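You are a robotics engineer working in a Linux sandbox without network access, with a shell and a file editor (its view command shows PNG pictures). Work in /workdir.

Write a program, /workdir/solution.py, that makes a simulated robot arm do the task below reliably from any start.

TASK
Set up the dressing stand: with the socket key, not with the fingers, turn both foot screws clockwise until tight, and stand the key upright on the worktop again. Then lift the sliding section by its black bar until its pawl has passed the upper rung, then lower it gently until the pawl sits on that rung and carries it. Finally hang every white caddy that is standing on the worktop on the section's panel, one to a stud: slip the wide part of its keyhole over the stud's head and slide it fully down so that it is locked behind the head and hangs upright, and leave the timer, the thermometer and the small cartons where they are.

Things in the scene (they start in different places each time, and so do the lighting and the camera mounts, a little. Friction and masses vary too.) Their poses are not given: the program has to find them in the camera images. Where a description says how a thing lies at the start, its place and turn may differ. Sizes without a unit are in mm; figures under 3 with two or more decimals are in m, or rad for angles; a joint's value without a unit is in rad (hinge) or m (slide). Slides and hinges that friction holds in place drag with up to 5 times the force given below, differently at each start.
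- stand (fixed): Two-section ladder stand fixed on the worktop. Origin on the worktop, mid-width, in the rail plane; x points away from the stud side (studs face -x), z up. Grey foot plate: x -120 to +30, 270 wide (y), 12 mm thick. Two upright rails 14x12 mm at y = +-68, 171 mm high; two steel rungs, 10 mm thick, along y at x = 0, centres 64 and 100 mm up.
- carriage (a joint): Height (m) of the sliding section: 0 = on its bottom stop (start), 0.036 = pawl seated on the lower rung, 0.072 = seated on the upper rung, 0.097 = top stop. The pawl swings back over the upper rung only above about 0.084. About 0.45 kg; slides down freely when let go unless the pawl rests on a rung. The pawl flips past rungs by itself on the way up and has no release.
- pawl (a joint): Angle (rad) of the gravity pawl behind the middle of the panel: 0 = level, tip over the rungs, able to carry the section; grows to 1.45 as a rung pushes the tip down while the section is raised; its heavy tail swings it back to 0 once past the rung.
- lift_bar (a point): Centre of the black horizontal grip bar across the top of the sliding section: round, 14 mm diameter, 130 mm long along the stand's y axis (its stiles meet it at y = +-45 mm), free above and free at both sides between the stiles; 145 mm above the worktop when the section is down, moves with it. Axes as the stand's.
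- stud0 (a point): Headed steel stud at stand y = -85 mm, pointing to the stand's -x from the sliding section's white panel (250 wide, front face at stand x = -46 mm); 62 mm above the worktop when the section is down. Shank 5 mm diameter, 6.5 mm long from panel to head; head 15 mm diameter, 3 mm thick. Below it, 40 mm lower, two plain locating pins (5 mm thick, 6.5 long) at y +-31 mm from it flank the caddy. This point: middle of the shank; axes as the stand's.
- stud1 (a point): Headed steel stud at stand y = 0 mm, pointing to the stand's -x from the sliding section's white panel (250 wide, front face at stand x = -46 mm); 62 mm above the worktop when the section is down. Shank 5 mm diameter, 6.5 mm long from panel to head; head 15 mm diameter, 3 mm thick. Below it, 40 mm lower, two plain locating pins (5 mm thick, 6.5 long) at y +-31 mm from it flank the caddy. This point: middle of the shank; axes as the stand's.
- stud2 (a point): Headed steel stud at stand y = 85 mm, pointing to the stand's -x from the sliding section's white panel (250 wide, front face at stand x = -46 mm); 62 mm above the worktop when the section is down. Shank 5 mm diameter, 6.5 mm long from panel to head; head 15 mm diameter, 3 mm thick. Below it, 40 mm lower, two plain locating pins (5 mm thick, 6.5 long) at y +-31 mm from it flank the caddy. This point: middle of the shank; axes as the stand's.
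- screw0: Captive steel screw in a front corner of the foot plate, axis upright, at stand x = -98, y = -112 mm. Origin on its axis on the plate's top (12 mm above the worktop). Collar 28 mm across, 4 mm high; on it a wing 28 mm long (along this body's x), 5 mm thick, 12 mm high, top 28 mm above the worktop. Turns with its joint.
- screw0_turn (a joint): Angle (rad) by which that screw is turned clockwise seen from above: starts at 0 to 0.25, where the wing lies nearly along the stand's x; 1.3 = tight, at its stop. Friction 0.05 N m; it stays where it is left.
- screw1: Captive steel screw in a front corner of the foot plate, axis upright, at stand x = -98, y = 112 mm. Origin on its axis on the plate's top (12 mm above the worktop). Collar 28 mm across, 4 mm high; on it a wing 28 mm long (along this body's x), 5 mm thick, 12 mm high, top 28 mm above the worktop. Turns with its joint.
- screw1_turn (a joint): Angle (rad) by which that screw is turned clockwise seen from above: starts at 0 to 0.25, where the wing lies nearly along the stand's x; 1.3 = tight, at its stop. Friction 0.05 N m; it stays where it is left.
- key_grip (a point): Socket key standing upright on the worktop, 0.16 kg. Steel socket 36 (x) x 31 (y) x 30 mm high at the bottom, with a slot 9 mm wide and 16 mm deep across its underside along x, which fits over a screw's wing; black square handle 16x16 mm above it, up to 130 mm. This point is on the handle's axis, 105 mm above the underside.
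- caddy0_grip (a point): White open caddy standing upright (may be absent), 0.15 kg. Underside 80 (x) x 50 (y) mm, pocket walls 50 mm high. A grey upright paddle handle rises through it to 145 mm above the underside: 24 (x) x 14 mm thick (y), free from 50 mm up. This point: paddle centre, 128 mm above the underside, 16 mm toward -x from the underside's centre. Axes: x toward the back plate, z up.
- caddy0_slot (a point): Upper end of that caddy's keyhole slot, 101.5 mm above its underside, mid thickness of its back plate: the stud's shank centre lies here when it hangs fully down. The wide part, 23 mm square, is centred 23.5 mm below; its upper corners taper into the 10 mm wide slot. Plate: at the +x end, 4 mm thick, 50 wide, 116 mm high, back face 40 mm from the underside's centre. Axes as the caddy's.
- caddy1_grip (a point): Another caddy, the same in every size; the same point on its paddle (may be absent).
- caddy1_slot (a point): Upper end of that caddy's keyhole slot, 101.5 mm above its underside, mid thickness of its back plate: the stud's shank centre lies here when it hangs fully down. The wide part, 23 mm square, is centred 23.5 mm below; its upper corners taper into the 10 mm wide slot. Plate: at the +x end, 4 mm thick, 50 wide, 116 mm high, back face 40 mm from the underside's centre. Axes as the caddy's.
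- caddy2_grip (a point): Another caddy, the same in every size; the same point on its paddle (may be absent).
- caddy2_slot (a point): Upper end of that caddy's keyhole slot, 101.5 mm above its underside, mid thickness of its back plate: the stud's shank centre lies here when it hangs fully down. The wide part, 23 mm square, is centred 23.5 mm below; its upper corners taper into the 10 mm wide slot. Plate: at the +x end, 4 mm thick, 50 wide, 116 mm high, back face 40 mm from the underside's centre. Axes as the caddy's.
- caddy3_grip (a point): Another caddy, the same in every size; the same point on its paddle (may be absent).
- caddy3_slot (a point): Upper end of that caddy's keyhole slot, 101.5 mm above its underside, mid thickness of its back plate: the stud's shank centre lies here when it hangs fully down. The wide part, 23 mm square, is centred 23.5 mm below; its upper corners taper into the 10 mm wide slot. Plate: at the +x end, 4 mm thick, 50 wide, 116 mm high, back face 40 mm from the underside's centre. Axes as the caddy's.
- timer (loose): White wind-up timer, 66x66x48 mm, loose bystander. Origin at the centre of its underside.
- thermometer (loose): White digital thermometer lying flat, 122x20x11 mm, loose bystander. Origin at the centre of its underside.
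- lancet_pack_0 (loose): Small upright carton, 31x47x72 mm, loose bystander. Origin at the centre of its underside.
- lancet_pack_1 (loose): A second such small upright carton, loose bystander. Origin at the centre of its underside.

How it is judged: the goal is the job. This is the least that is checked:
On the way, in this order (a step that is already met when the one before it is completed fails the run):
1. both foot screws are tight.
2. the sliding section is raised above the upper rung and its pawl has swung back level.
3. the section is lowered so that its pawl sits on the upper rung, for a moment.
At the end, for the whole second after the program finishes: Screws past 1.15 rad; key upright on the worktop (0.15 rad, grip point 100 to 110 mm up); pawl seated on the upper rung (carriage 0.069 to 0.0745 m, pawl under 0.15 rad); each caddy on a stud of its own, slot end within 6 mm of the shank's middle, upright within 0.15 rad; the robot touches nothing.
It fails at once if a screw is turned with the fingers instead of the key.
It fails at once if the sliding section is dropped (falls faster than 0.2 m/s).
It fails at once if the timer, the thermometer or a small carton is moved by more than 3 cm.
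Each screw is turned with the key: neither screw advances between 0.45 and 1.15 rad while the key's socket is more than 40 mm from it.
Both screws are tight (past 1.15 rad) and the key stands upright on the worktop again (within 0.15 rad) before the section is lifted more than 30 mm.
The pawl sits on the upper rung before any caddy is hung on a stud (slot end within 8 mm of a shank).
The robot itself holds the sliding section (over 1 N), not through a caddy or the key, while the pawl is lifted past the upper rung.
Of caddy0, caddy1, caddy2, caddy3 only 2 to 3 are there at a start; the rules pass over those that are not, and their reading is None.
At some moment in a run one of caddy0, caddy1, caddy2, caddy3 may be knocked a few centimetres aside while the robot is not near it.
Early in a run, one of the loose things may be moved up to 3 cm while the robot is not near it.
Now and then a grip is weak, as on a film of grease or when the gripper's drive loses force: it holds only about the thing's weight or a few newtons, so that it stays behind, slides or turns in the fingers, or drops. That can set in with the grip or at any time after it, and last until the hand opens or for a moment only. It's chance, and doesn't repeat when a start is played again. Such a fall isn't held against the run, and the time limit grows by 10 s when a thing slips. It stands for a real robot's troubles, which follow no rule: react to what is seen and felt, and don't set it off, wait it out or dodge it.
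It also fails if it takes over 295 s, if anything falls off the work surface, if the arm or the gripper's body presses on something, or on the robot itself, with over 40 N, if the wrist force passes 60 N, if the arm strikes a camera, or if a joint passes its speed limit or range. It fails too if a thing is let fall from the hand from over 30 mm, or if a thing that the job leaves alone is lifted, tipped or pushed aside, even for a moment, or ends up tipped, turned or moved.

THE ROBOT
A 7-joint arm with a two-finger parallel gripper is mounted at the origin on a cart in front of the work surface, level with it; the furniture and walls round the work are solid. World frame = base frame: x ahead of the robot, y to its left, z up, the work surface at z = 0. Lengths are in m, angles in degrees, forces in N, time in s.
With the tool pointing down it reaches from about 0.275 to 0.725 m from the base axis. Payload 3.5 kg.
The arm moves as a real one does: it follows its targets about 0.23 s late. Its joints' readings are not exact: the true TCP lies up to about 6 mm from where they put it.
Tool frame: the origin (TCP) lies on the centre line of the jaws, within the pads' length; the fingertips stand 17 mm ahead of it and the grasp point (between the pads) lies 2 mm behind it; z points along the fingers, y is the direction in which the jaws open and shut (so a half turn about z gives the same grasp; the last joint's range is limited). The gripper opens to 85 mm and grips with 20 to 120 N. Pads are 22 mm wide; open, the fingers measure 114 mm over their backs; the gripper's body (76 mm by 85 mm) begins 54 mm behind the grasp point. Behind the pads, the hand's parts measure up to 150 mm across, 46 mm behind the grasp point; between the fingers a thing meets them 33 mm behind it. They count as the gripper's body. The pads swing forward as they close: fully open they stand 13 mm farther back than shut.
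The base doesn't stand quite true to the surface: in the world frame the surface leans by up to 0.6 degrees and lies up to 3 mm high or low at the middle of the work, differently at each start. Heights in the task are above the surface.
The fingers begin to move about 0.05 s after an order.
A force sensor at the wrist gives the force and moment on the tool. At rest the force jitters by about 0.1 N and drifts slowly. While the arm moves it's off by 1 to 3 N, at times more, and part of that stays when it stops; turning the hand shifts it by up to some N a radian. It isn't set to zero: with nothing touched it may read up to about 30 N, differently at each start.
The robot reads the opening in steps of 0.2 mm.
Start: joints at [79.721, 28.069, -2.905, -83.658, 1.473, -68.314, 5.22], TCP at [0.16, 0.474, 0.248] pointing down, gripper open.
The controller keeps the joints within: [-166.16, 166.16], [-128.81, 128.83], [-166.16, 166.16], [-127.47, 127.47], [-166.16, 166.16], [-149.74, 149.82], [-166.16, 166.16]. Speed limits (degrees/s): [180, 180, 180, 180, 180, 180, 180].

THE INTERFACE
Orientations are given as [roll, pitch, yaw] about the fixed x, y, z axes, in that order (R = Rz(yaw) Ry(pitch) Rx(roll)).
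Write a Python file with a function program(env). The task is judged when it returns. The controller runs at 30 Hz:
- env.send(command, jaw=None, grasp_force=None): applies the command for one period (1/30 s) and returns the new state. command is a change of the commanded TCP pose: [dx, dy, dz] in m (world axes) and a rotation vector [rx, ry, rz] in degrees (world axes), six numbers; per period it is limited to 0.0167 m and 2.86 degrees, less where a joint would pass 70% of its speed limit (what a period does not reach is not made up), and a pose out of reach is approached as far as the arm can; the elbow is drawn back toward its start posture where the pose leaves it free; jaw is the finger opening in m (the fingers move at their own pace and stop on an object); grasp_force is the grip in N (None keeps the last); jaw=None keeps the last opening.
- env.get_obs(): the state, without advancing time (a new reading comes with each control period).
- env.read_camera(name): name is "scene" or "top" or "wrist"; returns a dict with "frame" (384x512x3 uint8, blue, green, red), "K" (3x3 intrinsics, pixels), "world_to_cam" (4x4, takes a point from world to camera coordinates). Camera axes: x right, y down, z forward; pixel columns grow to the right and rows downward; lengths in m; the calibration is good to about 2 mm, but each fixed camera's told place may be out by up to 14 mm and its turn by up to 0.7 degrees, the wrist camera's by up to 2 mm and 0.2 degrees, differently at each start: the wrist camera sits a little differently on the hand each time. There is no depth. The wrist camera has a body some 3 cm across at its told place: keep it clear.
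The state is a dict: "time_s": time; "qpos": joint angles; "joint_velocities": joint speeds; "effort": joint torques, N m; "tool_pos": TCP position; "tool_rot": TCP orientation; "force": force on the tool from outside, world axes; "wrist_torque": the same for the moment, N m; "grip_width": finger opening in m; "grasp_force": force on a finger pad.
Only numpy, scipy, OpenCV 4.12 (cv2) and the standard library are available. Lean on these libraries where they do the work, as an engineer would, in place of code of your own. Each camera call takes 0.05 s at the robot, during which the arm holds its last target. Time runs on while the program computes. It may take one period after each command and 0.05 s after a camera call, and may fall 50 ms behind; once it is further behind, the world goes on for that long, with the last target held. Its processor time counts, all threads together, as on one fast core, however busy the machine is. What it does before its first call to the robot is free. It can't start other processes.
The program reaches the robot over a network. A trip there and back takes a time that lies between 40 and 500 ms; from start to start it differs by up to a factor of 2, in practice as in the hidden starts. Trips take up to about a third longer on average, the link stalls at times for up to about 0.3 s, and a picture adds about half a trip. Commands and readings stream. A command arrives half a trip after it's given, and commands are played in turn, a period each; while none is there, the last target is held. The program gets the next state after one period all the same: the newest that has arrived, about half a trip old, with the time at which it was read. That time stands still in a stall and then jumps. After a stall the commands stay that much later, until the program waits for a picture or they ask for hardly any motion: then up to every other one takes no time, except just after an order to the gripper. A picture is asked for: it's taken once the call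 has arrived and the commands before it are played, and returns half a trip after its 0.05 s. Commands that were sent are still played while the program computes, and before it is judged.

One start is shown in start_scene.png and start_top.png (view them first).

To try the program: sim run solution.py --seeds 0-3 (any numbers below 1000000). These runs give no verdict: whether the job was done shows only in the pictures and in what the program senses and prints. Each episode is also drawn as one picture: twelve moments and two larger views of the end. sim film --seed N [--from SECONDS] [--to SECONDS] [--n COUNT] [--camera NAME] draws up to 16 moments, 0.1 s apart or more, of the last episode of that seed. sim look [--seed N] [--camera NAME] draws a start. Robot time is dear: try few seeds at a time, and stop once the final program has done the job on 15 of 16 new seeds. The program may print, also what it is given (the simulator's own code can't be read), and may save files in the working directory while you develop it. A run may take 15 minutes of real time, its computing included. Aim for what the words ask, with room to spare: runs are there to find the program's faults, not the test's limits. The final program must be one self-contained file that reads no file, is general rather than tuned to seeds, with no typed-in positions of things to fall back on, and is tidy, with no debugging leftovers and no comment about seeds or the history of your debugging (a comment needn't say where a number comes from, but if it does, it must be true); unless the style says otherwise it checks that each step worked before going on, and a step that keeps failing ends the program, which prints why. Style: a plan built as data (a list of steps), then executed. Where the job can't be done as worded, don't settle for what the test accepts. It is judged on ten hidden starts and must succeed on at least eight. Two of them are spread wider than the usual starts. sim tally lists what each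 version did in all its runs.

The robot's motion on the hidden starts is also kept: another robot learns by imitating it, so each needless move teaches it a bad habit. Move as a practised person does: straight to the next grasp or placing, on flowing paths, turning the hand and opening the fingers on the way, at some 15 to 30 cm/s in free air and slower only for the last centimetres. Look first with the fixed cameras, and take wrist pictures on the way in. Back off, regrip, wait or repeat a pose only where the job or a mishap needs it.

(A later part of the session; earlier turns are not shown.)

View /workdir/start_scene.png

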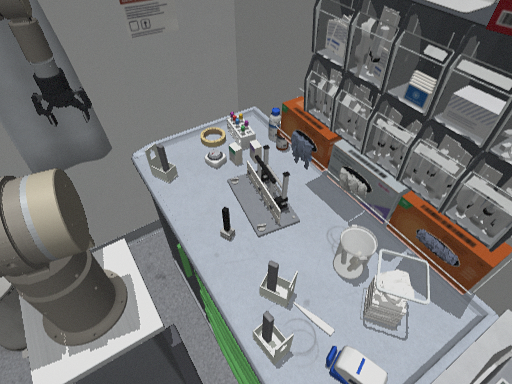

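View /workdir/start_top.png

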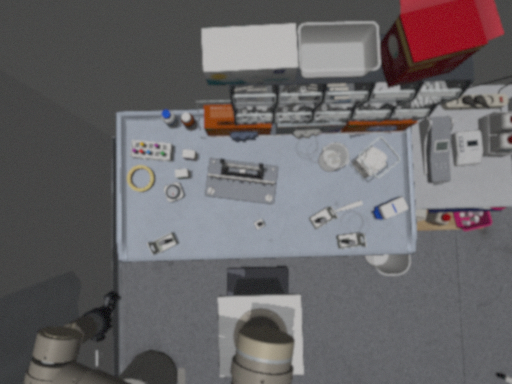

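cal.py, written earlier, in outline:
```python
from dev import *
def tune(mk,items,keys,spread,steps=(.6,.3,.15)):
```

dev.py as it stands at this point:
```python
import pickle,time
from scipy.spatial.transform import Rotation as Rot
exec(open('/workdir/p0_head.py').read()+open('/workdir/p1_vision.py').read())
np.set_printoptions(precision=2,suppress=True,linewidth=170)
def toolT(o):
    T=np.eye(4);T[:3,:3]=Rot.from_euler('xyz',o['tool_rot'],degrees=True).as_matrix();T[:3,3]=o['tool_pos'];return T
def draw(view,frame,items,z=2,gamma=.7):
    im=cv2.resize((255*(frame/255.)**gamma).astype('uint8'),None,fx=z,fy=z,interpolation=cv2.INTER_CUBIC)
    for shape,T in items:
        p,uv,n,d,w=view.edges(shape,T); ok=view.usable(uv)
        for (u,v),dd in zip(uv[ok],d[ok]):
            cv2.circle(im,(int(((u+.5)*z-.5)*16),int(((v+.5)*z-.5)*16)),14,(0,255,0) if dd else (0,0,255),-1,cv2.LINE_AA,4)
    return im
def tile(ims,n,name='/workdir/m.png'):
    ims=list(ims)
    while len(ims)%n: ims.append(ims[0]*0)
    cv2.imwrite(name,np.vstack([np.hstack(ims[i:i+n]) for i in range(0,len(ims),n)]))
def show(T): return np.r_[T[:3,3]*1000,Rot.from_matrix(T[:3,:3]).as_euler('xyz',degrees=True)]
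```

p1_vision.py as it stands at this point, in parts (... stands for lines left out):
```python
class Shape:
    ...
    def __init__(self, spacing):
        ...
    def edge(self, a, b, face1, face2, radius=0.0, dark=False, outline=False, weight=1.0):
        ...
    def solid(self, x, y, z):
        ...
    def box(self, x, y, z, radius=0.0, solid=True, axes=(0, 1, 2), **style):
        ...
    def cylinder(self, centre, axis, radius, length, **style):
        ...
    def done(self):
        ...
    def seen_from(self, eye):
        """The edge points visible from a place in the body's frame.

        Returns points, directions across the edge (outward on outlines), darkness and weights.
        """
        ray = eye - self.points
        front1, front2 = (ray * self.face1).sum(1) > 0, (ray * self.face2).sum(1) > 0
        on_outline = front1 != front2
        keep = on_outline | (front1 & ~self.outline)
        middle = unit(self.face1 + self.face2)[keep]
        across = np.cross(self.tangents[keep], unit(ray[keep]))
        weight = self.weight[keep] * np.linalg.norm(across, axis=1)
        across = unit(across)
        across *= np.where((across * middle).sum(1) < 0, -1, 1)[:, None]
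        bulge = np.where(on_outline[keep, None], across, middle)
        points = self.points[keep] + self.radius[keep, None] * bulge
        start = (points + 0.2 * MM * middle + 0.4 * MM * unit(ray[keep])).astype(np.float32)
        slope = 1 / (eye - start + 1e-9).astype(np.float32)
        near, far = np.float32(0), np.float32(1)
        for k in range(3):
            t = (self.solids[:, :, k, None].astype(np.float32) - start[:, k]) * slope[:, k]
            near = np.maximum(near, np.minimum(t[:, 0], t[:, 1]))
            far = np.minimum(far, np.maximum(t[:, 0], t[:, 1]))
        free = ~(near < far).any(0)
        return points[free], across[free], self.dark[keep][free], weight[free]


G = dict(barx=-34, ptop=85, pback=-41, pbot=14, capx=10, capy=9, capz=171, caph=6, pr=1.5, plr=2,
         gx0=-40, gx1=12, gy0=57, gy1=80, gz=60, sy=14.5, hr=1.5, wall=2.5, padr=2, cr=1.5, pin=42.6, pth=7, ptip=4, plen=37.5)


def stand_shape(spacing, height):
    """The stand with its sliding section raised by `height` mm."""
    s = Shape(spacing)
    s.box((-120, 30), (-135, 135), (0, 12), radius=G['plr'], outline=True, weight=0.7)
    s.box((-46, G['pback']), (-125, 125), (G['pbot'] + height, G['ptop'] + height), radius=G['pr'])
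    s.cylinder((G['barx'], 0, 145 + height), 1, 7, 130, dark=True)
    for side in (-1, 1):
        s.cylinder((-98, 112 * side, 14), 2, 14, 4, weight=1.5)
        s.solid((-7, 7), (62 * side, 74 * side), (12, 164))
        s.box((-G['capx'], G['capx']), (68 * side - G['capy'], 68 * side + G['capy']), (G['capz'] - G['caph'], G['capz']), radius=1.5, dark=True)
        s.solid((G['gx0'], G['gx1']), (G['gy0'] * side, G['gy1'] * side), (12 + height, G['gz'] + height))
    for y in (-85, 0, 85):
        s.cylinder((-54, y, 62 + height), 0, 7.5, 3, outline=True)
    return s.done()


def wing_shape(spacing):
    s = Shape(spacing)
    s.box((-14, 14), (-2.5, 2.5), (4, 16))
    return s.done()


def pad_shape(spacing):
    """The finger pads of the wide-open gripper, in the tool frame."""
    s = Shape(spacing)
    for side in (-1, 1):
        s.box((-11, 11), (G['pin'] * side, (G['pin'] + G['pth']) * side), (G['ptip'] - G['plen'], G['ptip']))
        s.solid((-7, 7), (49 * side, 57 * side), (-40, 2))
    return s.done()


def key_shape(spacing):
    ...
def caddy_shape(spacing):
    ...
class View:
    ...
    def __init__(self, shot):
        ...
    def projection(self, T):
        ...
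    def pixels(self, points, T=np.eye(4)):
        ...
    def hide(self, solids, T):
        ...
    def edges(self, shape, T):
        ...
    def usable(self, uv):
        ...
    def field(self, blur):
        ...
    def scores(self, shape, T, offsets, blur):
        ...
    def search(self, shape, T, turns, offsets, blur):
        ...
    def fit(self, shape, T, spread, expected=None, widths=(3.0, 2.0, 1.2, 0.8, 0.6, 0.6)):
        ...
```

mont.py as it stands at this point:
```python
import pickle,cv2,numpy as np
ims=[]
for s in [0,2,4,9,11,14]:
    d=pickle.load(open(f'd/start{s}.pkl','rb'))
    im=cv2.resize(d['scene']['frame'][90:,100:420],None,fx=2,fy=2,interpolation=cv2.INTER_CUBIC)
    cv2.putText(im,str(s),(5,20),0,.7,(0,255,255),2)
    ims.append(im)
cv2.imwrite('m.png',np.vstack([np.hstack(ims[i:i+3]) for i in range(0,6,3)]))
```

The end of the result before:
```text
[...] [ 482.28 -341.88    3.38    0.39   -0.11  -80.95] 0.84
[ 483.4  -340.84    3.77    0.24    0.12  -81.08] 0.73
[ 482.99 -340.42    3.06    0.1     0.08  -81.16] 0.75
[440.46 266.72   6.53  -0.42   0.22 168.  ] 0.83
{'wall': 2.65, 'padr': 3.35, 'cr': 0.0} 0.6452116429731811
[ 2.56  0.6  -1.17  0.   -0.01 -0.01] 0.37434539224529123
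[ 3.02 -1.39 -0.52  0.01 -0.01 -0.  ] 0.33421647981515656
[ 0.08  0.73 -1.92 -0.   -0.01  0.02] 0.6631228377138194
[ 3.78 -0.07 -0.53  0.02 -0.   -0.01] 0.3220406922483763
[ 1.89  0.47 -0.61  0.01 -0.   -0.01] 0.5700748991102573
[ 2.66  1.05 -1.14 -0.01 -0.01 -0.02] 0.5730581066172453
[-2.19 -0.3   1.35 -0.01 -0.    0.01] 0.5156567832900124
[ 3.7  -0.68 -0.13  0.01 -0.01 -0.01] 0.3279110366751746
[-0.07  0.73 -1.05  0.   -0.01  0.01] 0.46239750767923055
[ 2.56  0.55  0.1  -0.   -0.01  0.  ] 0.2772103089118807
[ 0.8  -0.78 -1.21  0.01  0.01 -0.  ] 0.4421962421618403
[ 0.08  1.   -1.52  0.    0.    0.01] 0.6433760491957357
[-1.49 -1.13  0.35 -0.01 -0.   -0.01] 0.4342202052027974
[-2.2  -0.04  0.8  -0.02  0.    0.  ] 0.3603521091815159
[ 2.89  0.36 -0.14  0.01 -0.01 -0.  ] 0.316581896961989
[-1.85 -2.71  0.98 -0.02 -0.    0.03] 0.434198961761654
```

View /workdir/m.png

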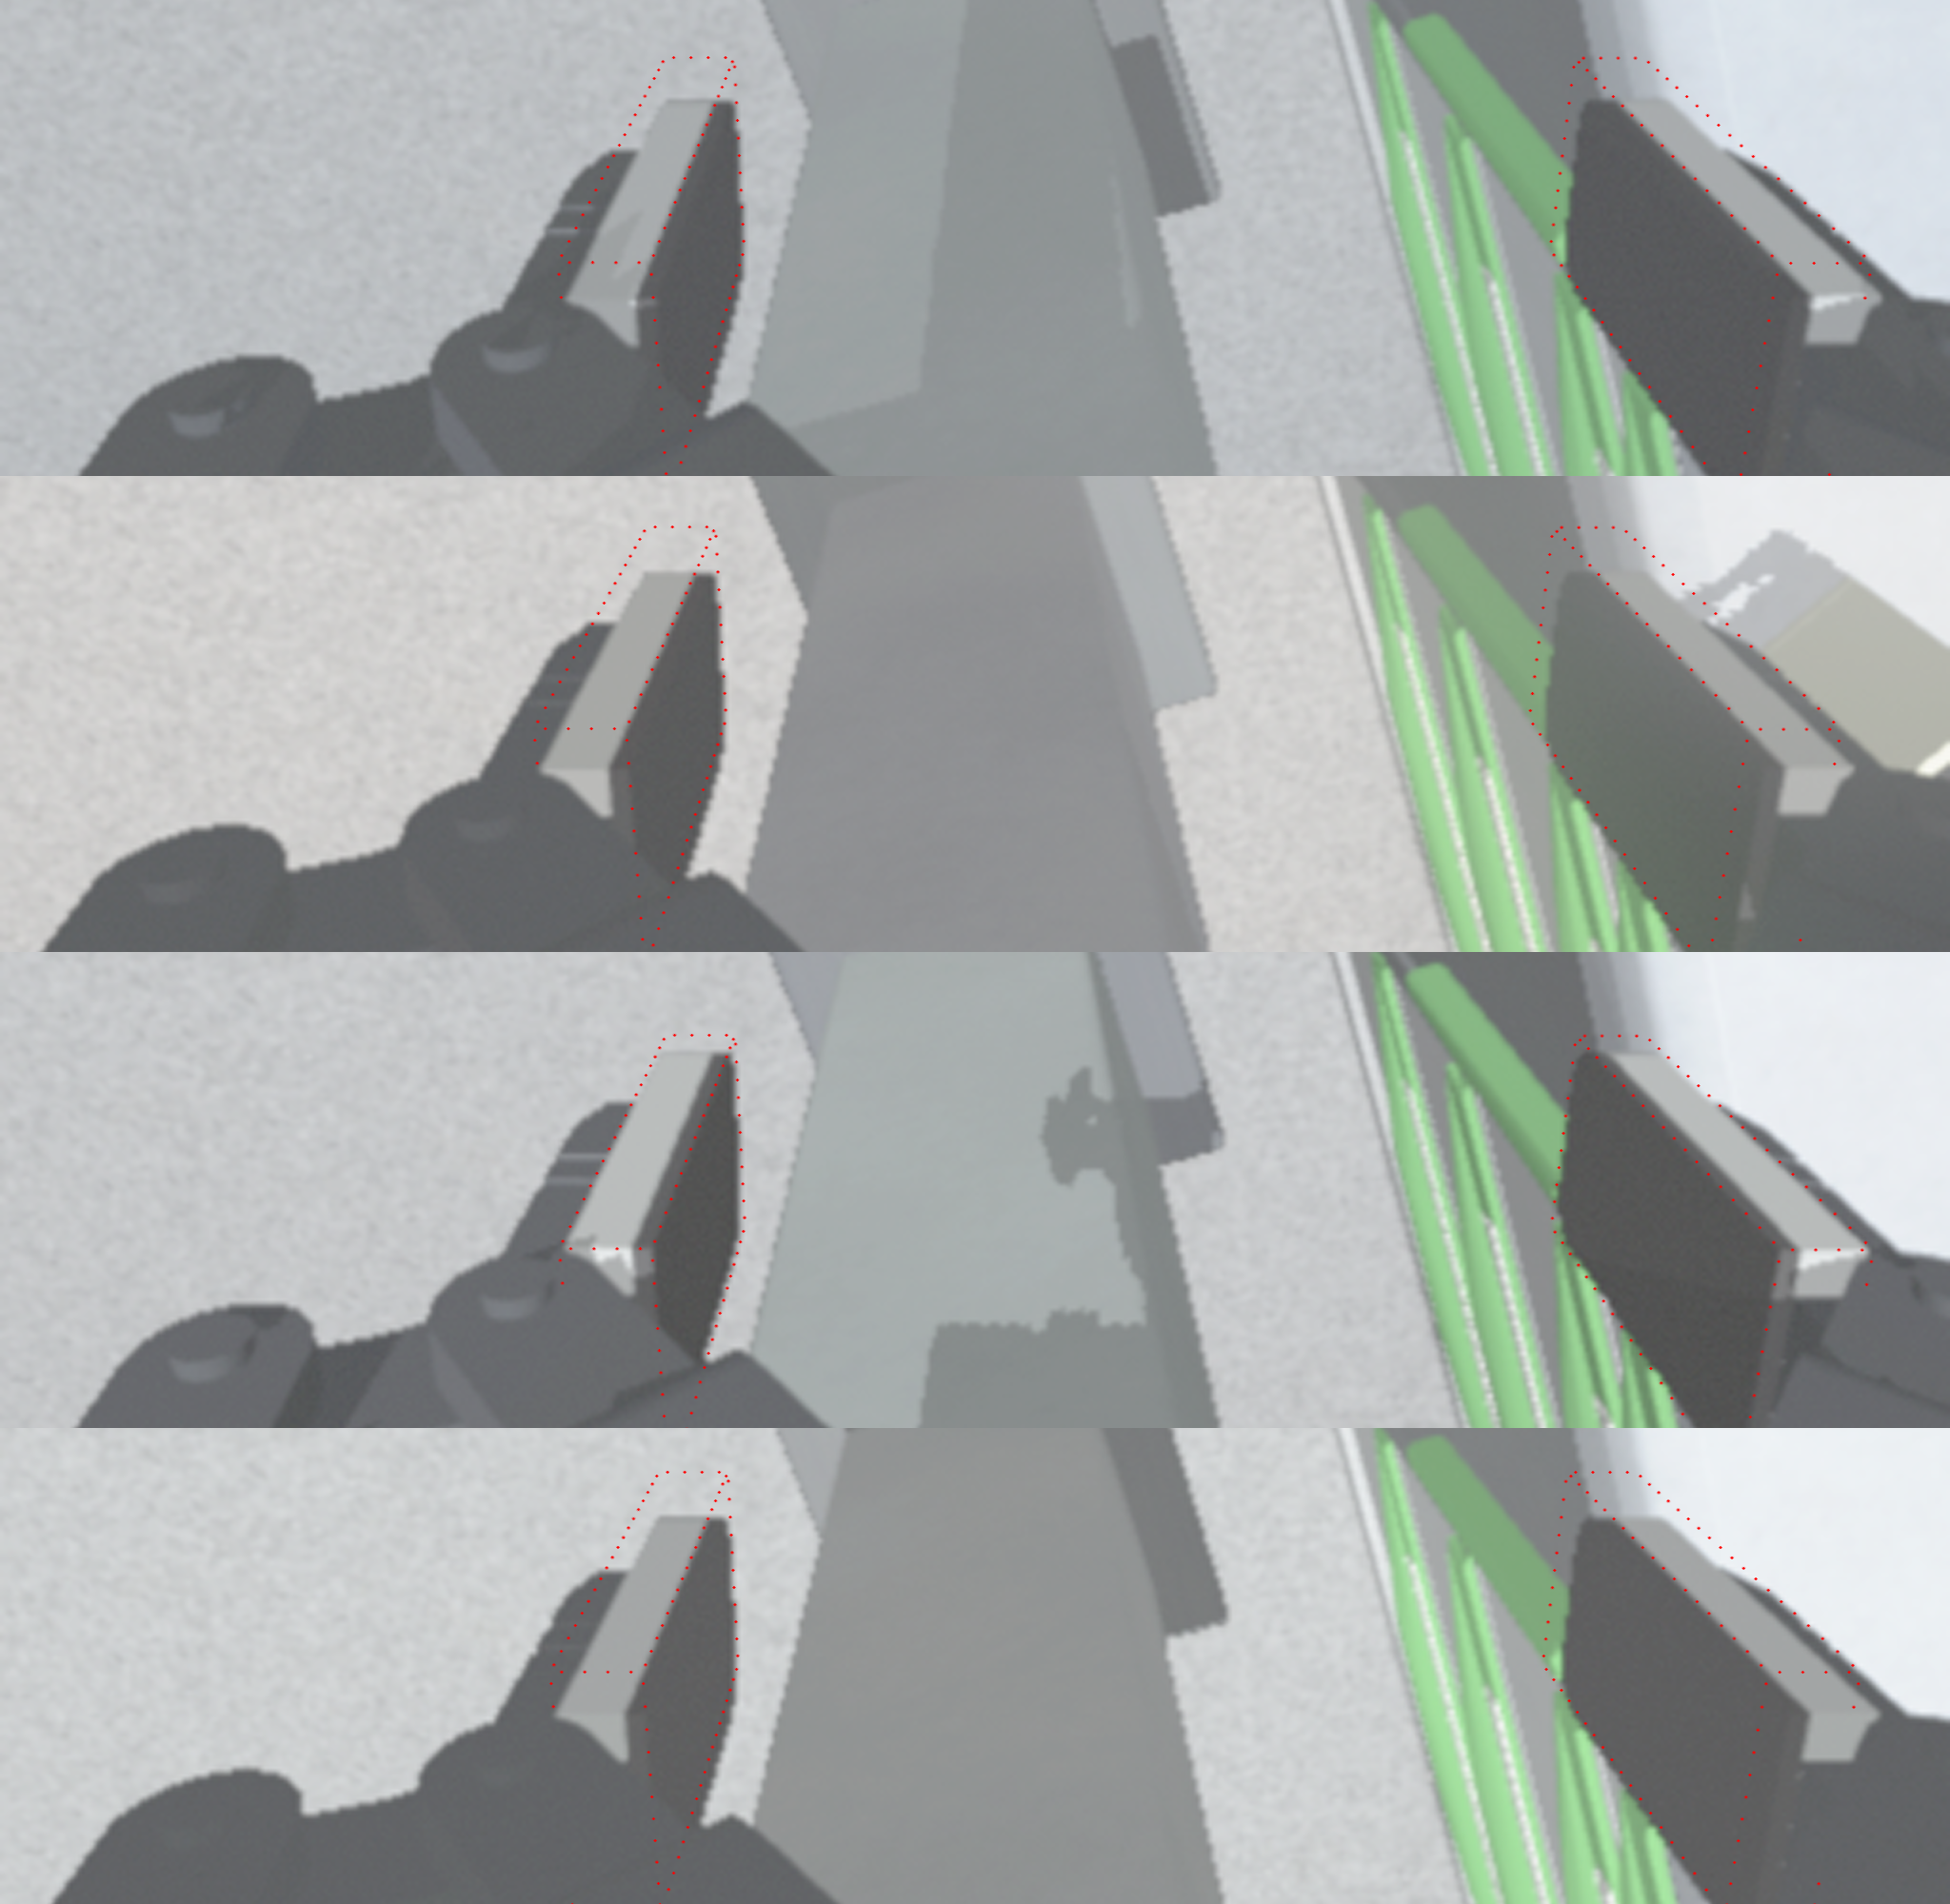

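```bash
cd /workdir; python3 - <<'E'
s=open('p1_vision.py').read()
a=s.index("        s.box((-11, 11), (G['pin']"); b=s.index("    return s.done()",a)
s=s[:a]+"""        face, near, far = G['pin'] * side, G['pnear'] * side, G['pfar'] * side
        tip, heel, inward = G['ptip'], G['ptip'] - G['plen'], (0, -side, 0)
        s.edge((11, face, tip), (-11, face, tip), inward, UP, dark=True)
        s.edge((-11, face, tip), (-11, face, tip - 22), inward, (-1, 0, 0), dark=True)
        s.edge((11, near, tip), (11, near, heel), inward, (1, 0, 0))
        s.edge((11, far, tip), (11, far, heel), (0, side, 0), (1, 0, 0))
        s.edge((11, face, tip), (11, far, tip), UP, (1, 0, 0), weight=2)
    s.solid((-38, 38), (-42, 42), (-100, -56))
"""+s[b:]
s=s.replace("pin=42.6, pth=7, ptip=4, plen=37.5","pin=42.7, pnear=44, pfar=50.2, ptip=3.5, plen=37.5")
s=s.replace("barx=-34, ptop=85, pback=-41, pbot=14, capx=10, capy=9, capz=171, caph=6, pr=1.5, plr=2,","barx=-36, ptop=82, pback=-40.5, pbot=14, capx=9, capy=8, capz=171, caph=4, pr=1, plr=2.4,")
s=s.replace("sy=14.5, hr=1.5, wall=2.5, padr=2, cr=1.5","sy=15, hr=3.9, wall=2.6, padr=3.3, cr=0.3")
open('p1_vision.py','w').write(s)
E
cat > cal2.py <<'E'
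from cal import *
items=[];P=pad_shape(2);D=[]
for s in range(16):
    d=pickle.load(open(f'd/start{s}.pkl','rb'));c=d['wrist'];v=View(c);T0=toolT(d['obs'])
    T,sc=v.search(P,T0,[0],grid(.004,.0005),1)
    items.append((v,T));D.append((c,T0))
Ts=tune(lambda:pad_shape(2),items,['pin','pnear','pfar'],[.002]*3+[.001]*3,steps=(.3,.15))
P=pad_shape(2)
A=np.array([show(np.linalg.inv(T0)@T) for T,(c,T0) in zip(Ts,D)]);print(A,A.mean(0))
tile([draw(items[s][0],D[s][0]['frame'],[(P,Ts[s])],4,.5)[950:1350] for s in range(4)],1)
E
python3 cal2.py | tail -35
```

View /workdir/m.png

```text
[ 160.12  468.34  246.38 -179.93    0.38   71.46] 0.65
[ 156.4   472.87  247.93 -179.9     0.02   71.47] 0.66
[ 159.12  468.73  246.52 -179.93    0.38   71.46] 0.59
[ 160.04  469.59  246.5  -179.94    0.38   71.44] 0.79
[ 158.29  471.47  246.29 -179.93    0.39   71.46] 0.87
[ 159.47  474.86  248.02 -179.9     0.02   71.45] 0.96
[ 157.64  472.07  247.22 -179.9     0.02   71.47] 0.8
[ 160.02  471.52  244.76 -179.96    0.47   71.46] 0.6
[ 159.39  472.35  248.26 -179.9     0.02   71.45] 0.65
[ 158.6   472.15  244.09 -179.96    0.47   71.47] 0.82
[ 156.84  472.31  244.95 -179.96    0.47   71.47] 0.73
[ 158.31  469.26  247.29 -179.94    0.39   71.45] 0.7
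[ 157.59  473.28  247.83 -179.9     0.02   71.46] 0.73
[ 158.09  469.64  246.13 -179.93    0.39   71.46] 0.71
[ 158.2   471.42  244.13 -179.96    0.47   71.46] 0.8
[ 156.1   473.83  247.92 -179.9     0.02   71.46] 0.7
{'pin': 42.85, 'pnear': 44.9, 'pfar': 50.2} 0.5629904303230867
[[-2.16  3.18 -0.32  0.    0.   -0.01]
 [-2.01 -1.37  0.07  0.   -0.   -0.  ]
 [-2.11  2.09 -0.45  0.    0.   -0.  ]
 [-0.98  2.6  -0.43  0.    0.   -0.  ]
 [ 0.25  0.5  -0.25  0.    0.   -0.  ]
 [ 0.86  0.84 -0.02 -0.01  0.    0.01]
 [-2.37  0.06  0.78  0.   -0.   -0.  ]
 [-1.33  2.27 -0.66  0.    0.   -0.  ]
 [-1.54  1.58 -0.26 -0.01 -0.    0.01]
 [-1.19  0.82  0.06 -0.    0.    0.  ]
 [-1.61 -0.88 -0.82  0.    0.   -0.  ]
 [-1.83  1.12 -1.23 -0.    0.    0.  ]
 [-1.23 -0.52  0.19  0.   -0.   -0.01]
 [-1.55  0.9  -0.08  0.   -0.   -0.  ]
 [-2.01  0.57  0.03 -0.    0.    0.  ]
 [-1.19 -2.06  0.09 -0.   -0.    0.  ]] [-1.37  0.73 -0.21 -0.    0.    0.  ]
```

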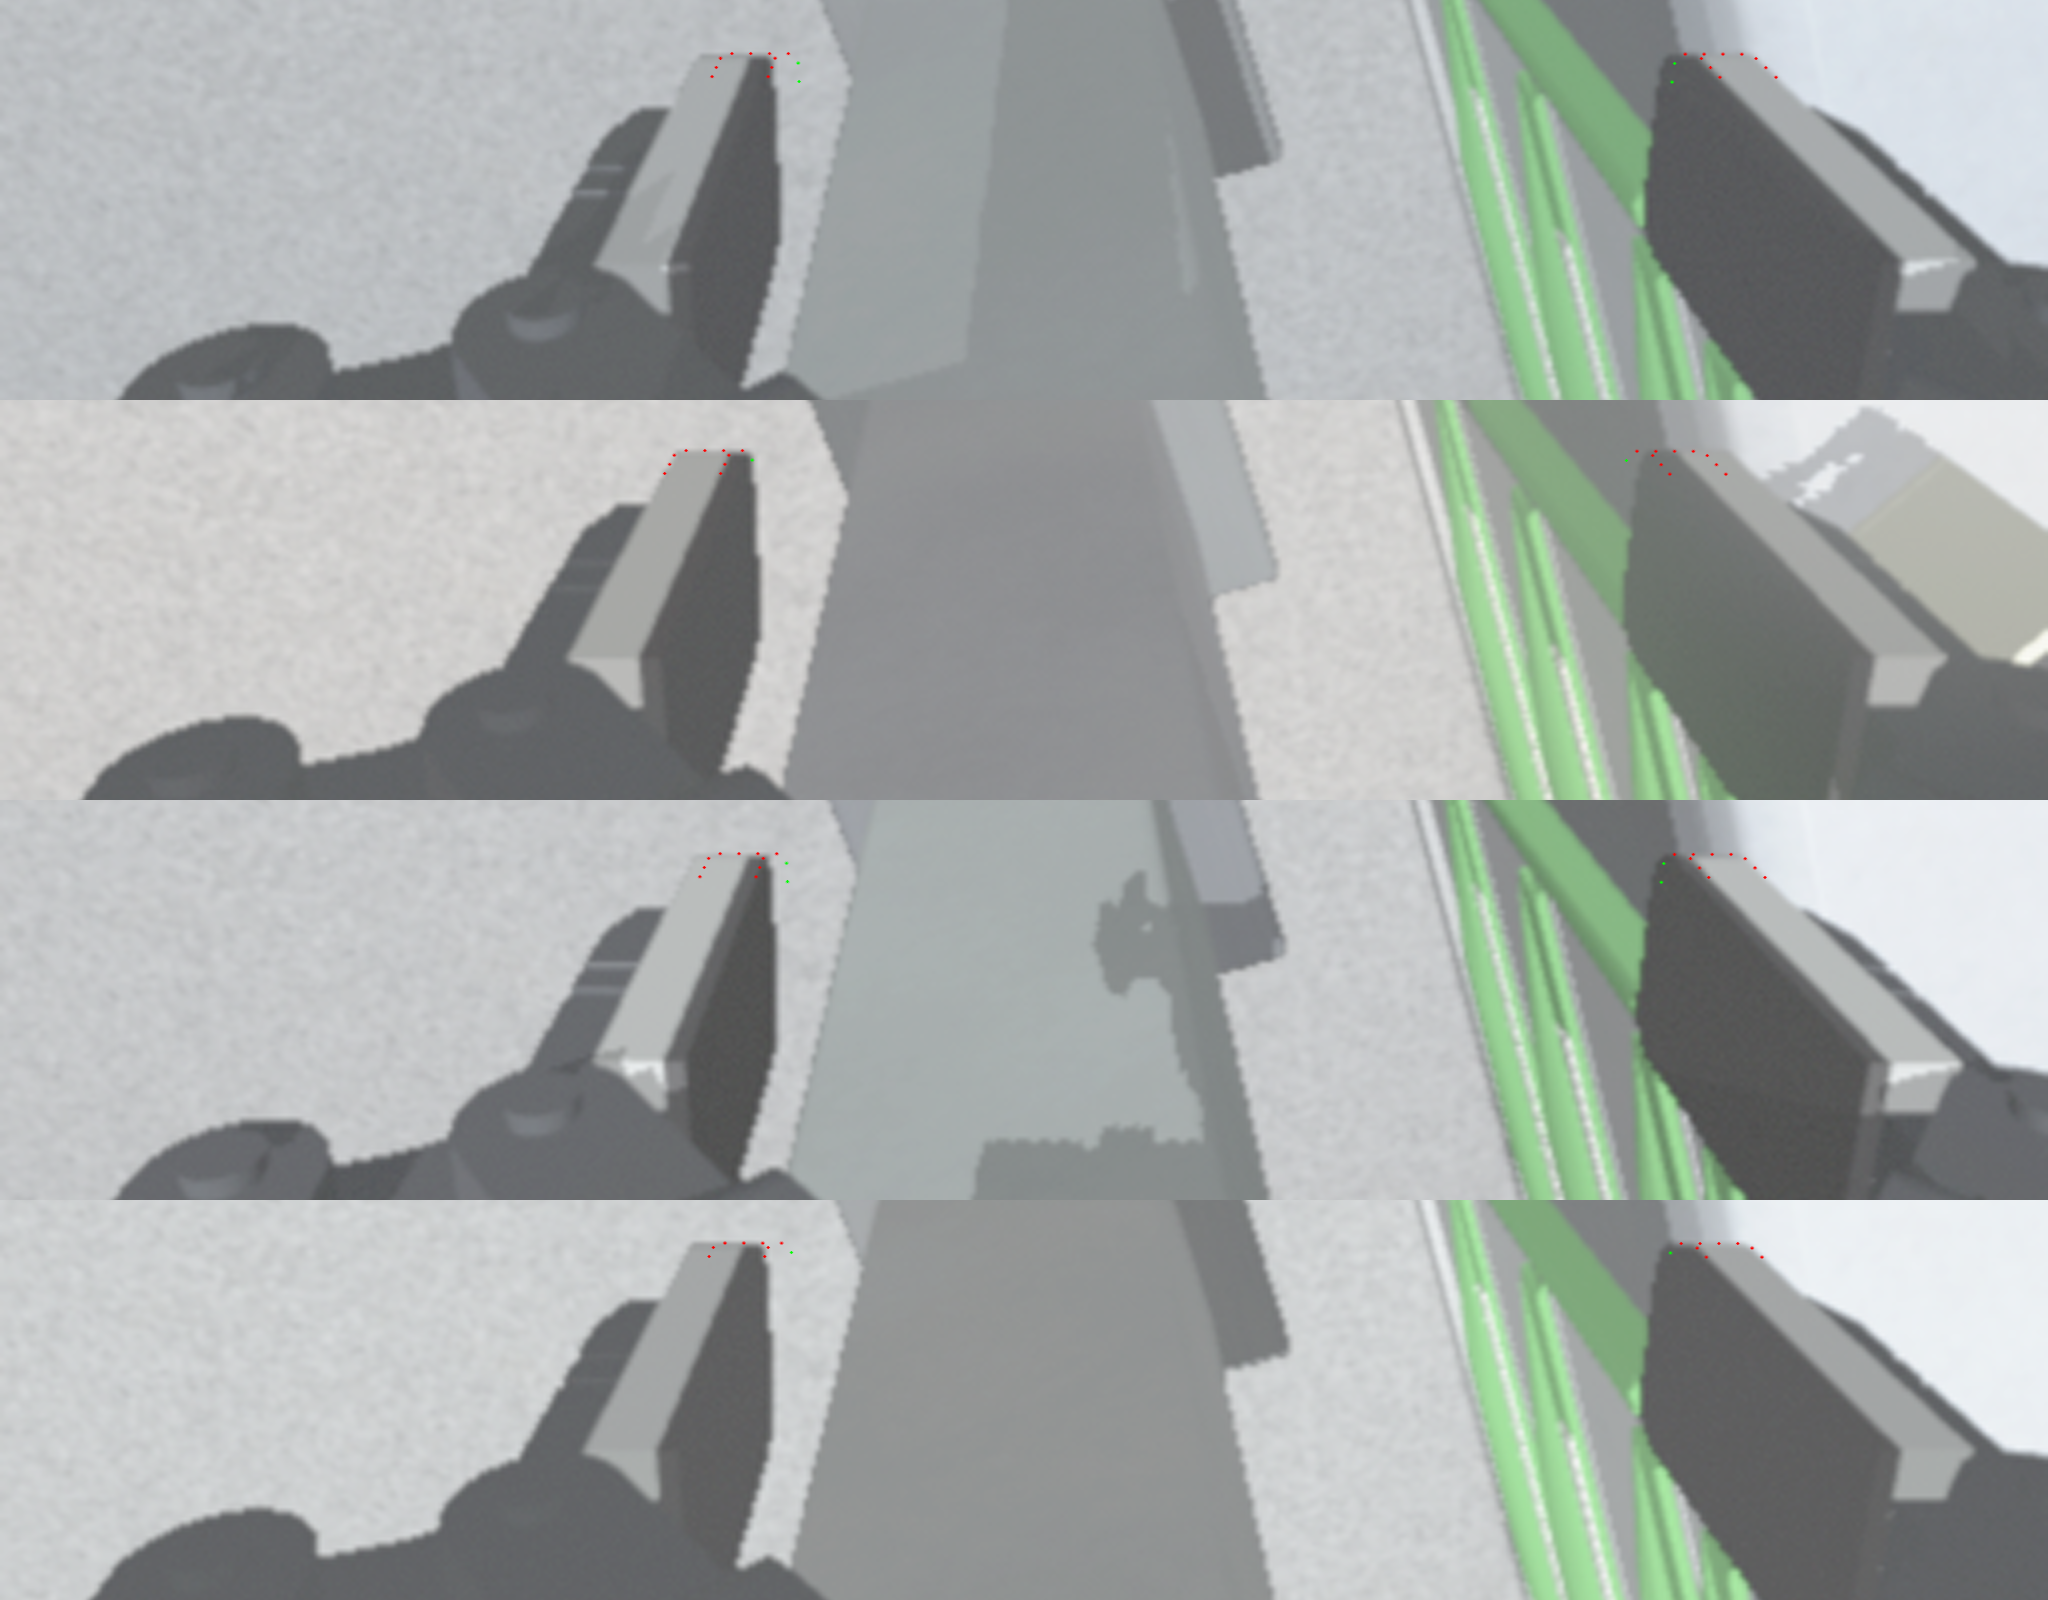

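```bash
cd /workdir; python3 - <<'E'
s=open('p1_vision.py').read()
s=s.replace("""    s.solid((-38, 38), (-42, 42), (-100, -56))
""","""        s.solid((-11, 11), (face, far), (heel, tip))
""")
s=s.replace("pin=42.7, pnear=44, pfar=50.2","pin=43.5, pnear=45, pfar=51")
s=s.replace("        s.edge((11, near, tip), (11, near, heel), inward, (1, 0, 0))","        s.edge((11, near, tip), (11, near, heel), (1, 0, 0), (1, 0, 0))\n        s.edge((11, near, heel), (11, far, heel), -UP, (1, 0, 0))")
open('p1_vision.py','w').write(s)
s=open('cal2.py').read()
s=s.replace("grid(.004,.0005)","np.vstack([grid(.005,.0007)+[0,0,z] for z in np.arange(-.003,.0061,.001)])").replace("items.append((v,T))","items.append((v,T));print(sc,show(np.linalg.inv(T0)@T))").replace("[.002]*3","[.004]*3").replace("'pfar']","'pfar','plen']").replace("(.3,.15)","(.4,.2,.1)")
open('cal2.py','w').write(s)
E
python3 cal2.py | grep -v 71.4
```

View /workdir/m.png

```text
0.6360804 [-0.9   1.77 -3.   -0.    0.    0.  ]
0.63009536 [-0.89 -0.44 -2.   -0.    0.   -0.  ]
0.63701683 [-1.77  1.33 -0.99 -0.    0.    0.  ]
0.6401476 [-0.45  0.89 -1.    0.    0.    0.  ]
0.6174133 [ 0.23  0.66  1.   -0.    0.   -0.  ]
0.6480408 [ 1.11  1.1  -0.    0.    0.    0.  ]
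0.6740387 [-0.22  1.54 -3.   -0.    0.    0.  ]
0.6011058 [ 0.19  0.66 -4.    0.    0.    0.  ]
0.67271835 [-0.66  0.22 -2.    0.    0.    0.  ]
0.64480746 [-0.24  1.55 -2.   -0.    0.   -0.  ]
0.6313187 [-1.55 -0.22  0.01 -0.    0.    0.  ]
0.66650677 [-1.77  1.33  0.01 -0.    0.   -0.  ]
0.66119695 [ 0.22  0.66 -2.   -0.    0.   -0.  ]
0.6283802 [-0.23  1.55 -2.    0.    0.    0.  ]
0.6239282 [-1.11  1.11 -0.99 -0.    0.    0.  ]
0.6093059 [ 0.44 -0.89 -3.   -0.    0.    0.  ]
{'pin': 42.4, 'pnear': 45.7, 'pfar': 51.0, 'plen': 37.1} 0.5357652086201597
[[-1.59  1.83 -1.44  0.01 -0.   -0.01]
 [-1.25 -0.25 -1.47  0.01 -0.   -0.01]
 [-2.08  1.35 -0.83 -0.    0.    0.01]
 [-0.36  1.23 -1.67 -0.   -0.    0.  ]
 [-0.04  1.18  0.51  0.   -0.   -0.01]
 [ 0.89  1.56 -0.21 -0.   -0.    0.01]
 [-0.49  1.78 -2.49  0.01 -0.   -0.01]
 [-0.45  0.56 -1.64  0.01 -0.   -0.01]
 [-1.    0.33 -1.5  -0.01 -0.    0.02]
 [-0.51  1.95 -1.4  -0.   -0.    0.  ]
 [-1.69 -0.14 -0.4   0.01 -0.   -0.01]
 [-2.13  1.63 -0.66 -0.   -0.    0.  ]
 [ 0.16  0.97 -2.41  0.01 -0.   -0.02]
 [-0.59  2.1  -2.03  0.    0.   -0.01]
 [-1.39  1.67 -1.24  0.   -0.    0.  ]
 [-0.11 -0.73 -2.14  0.   -0.    0.  ]] [-0.79  1.06 -1.31  0.   -0.   -0.  ]
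```

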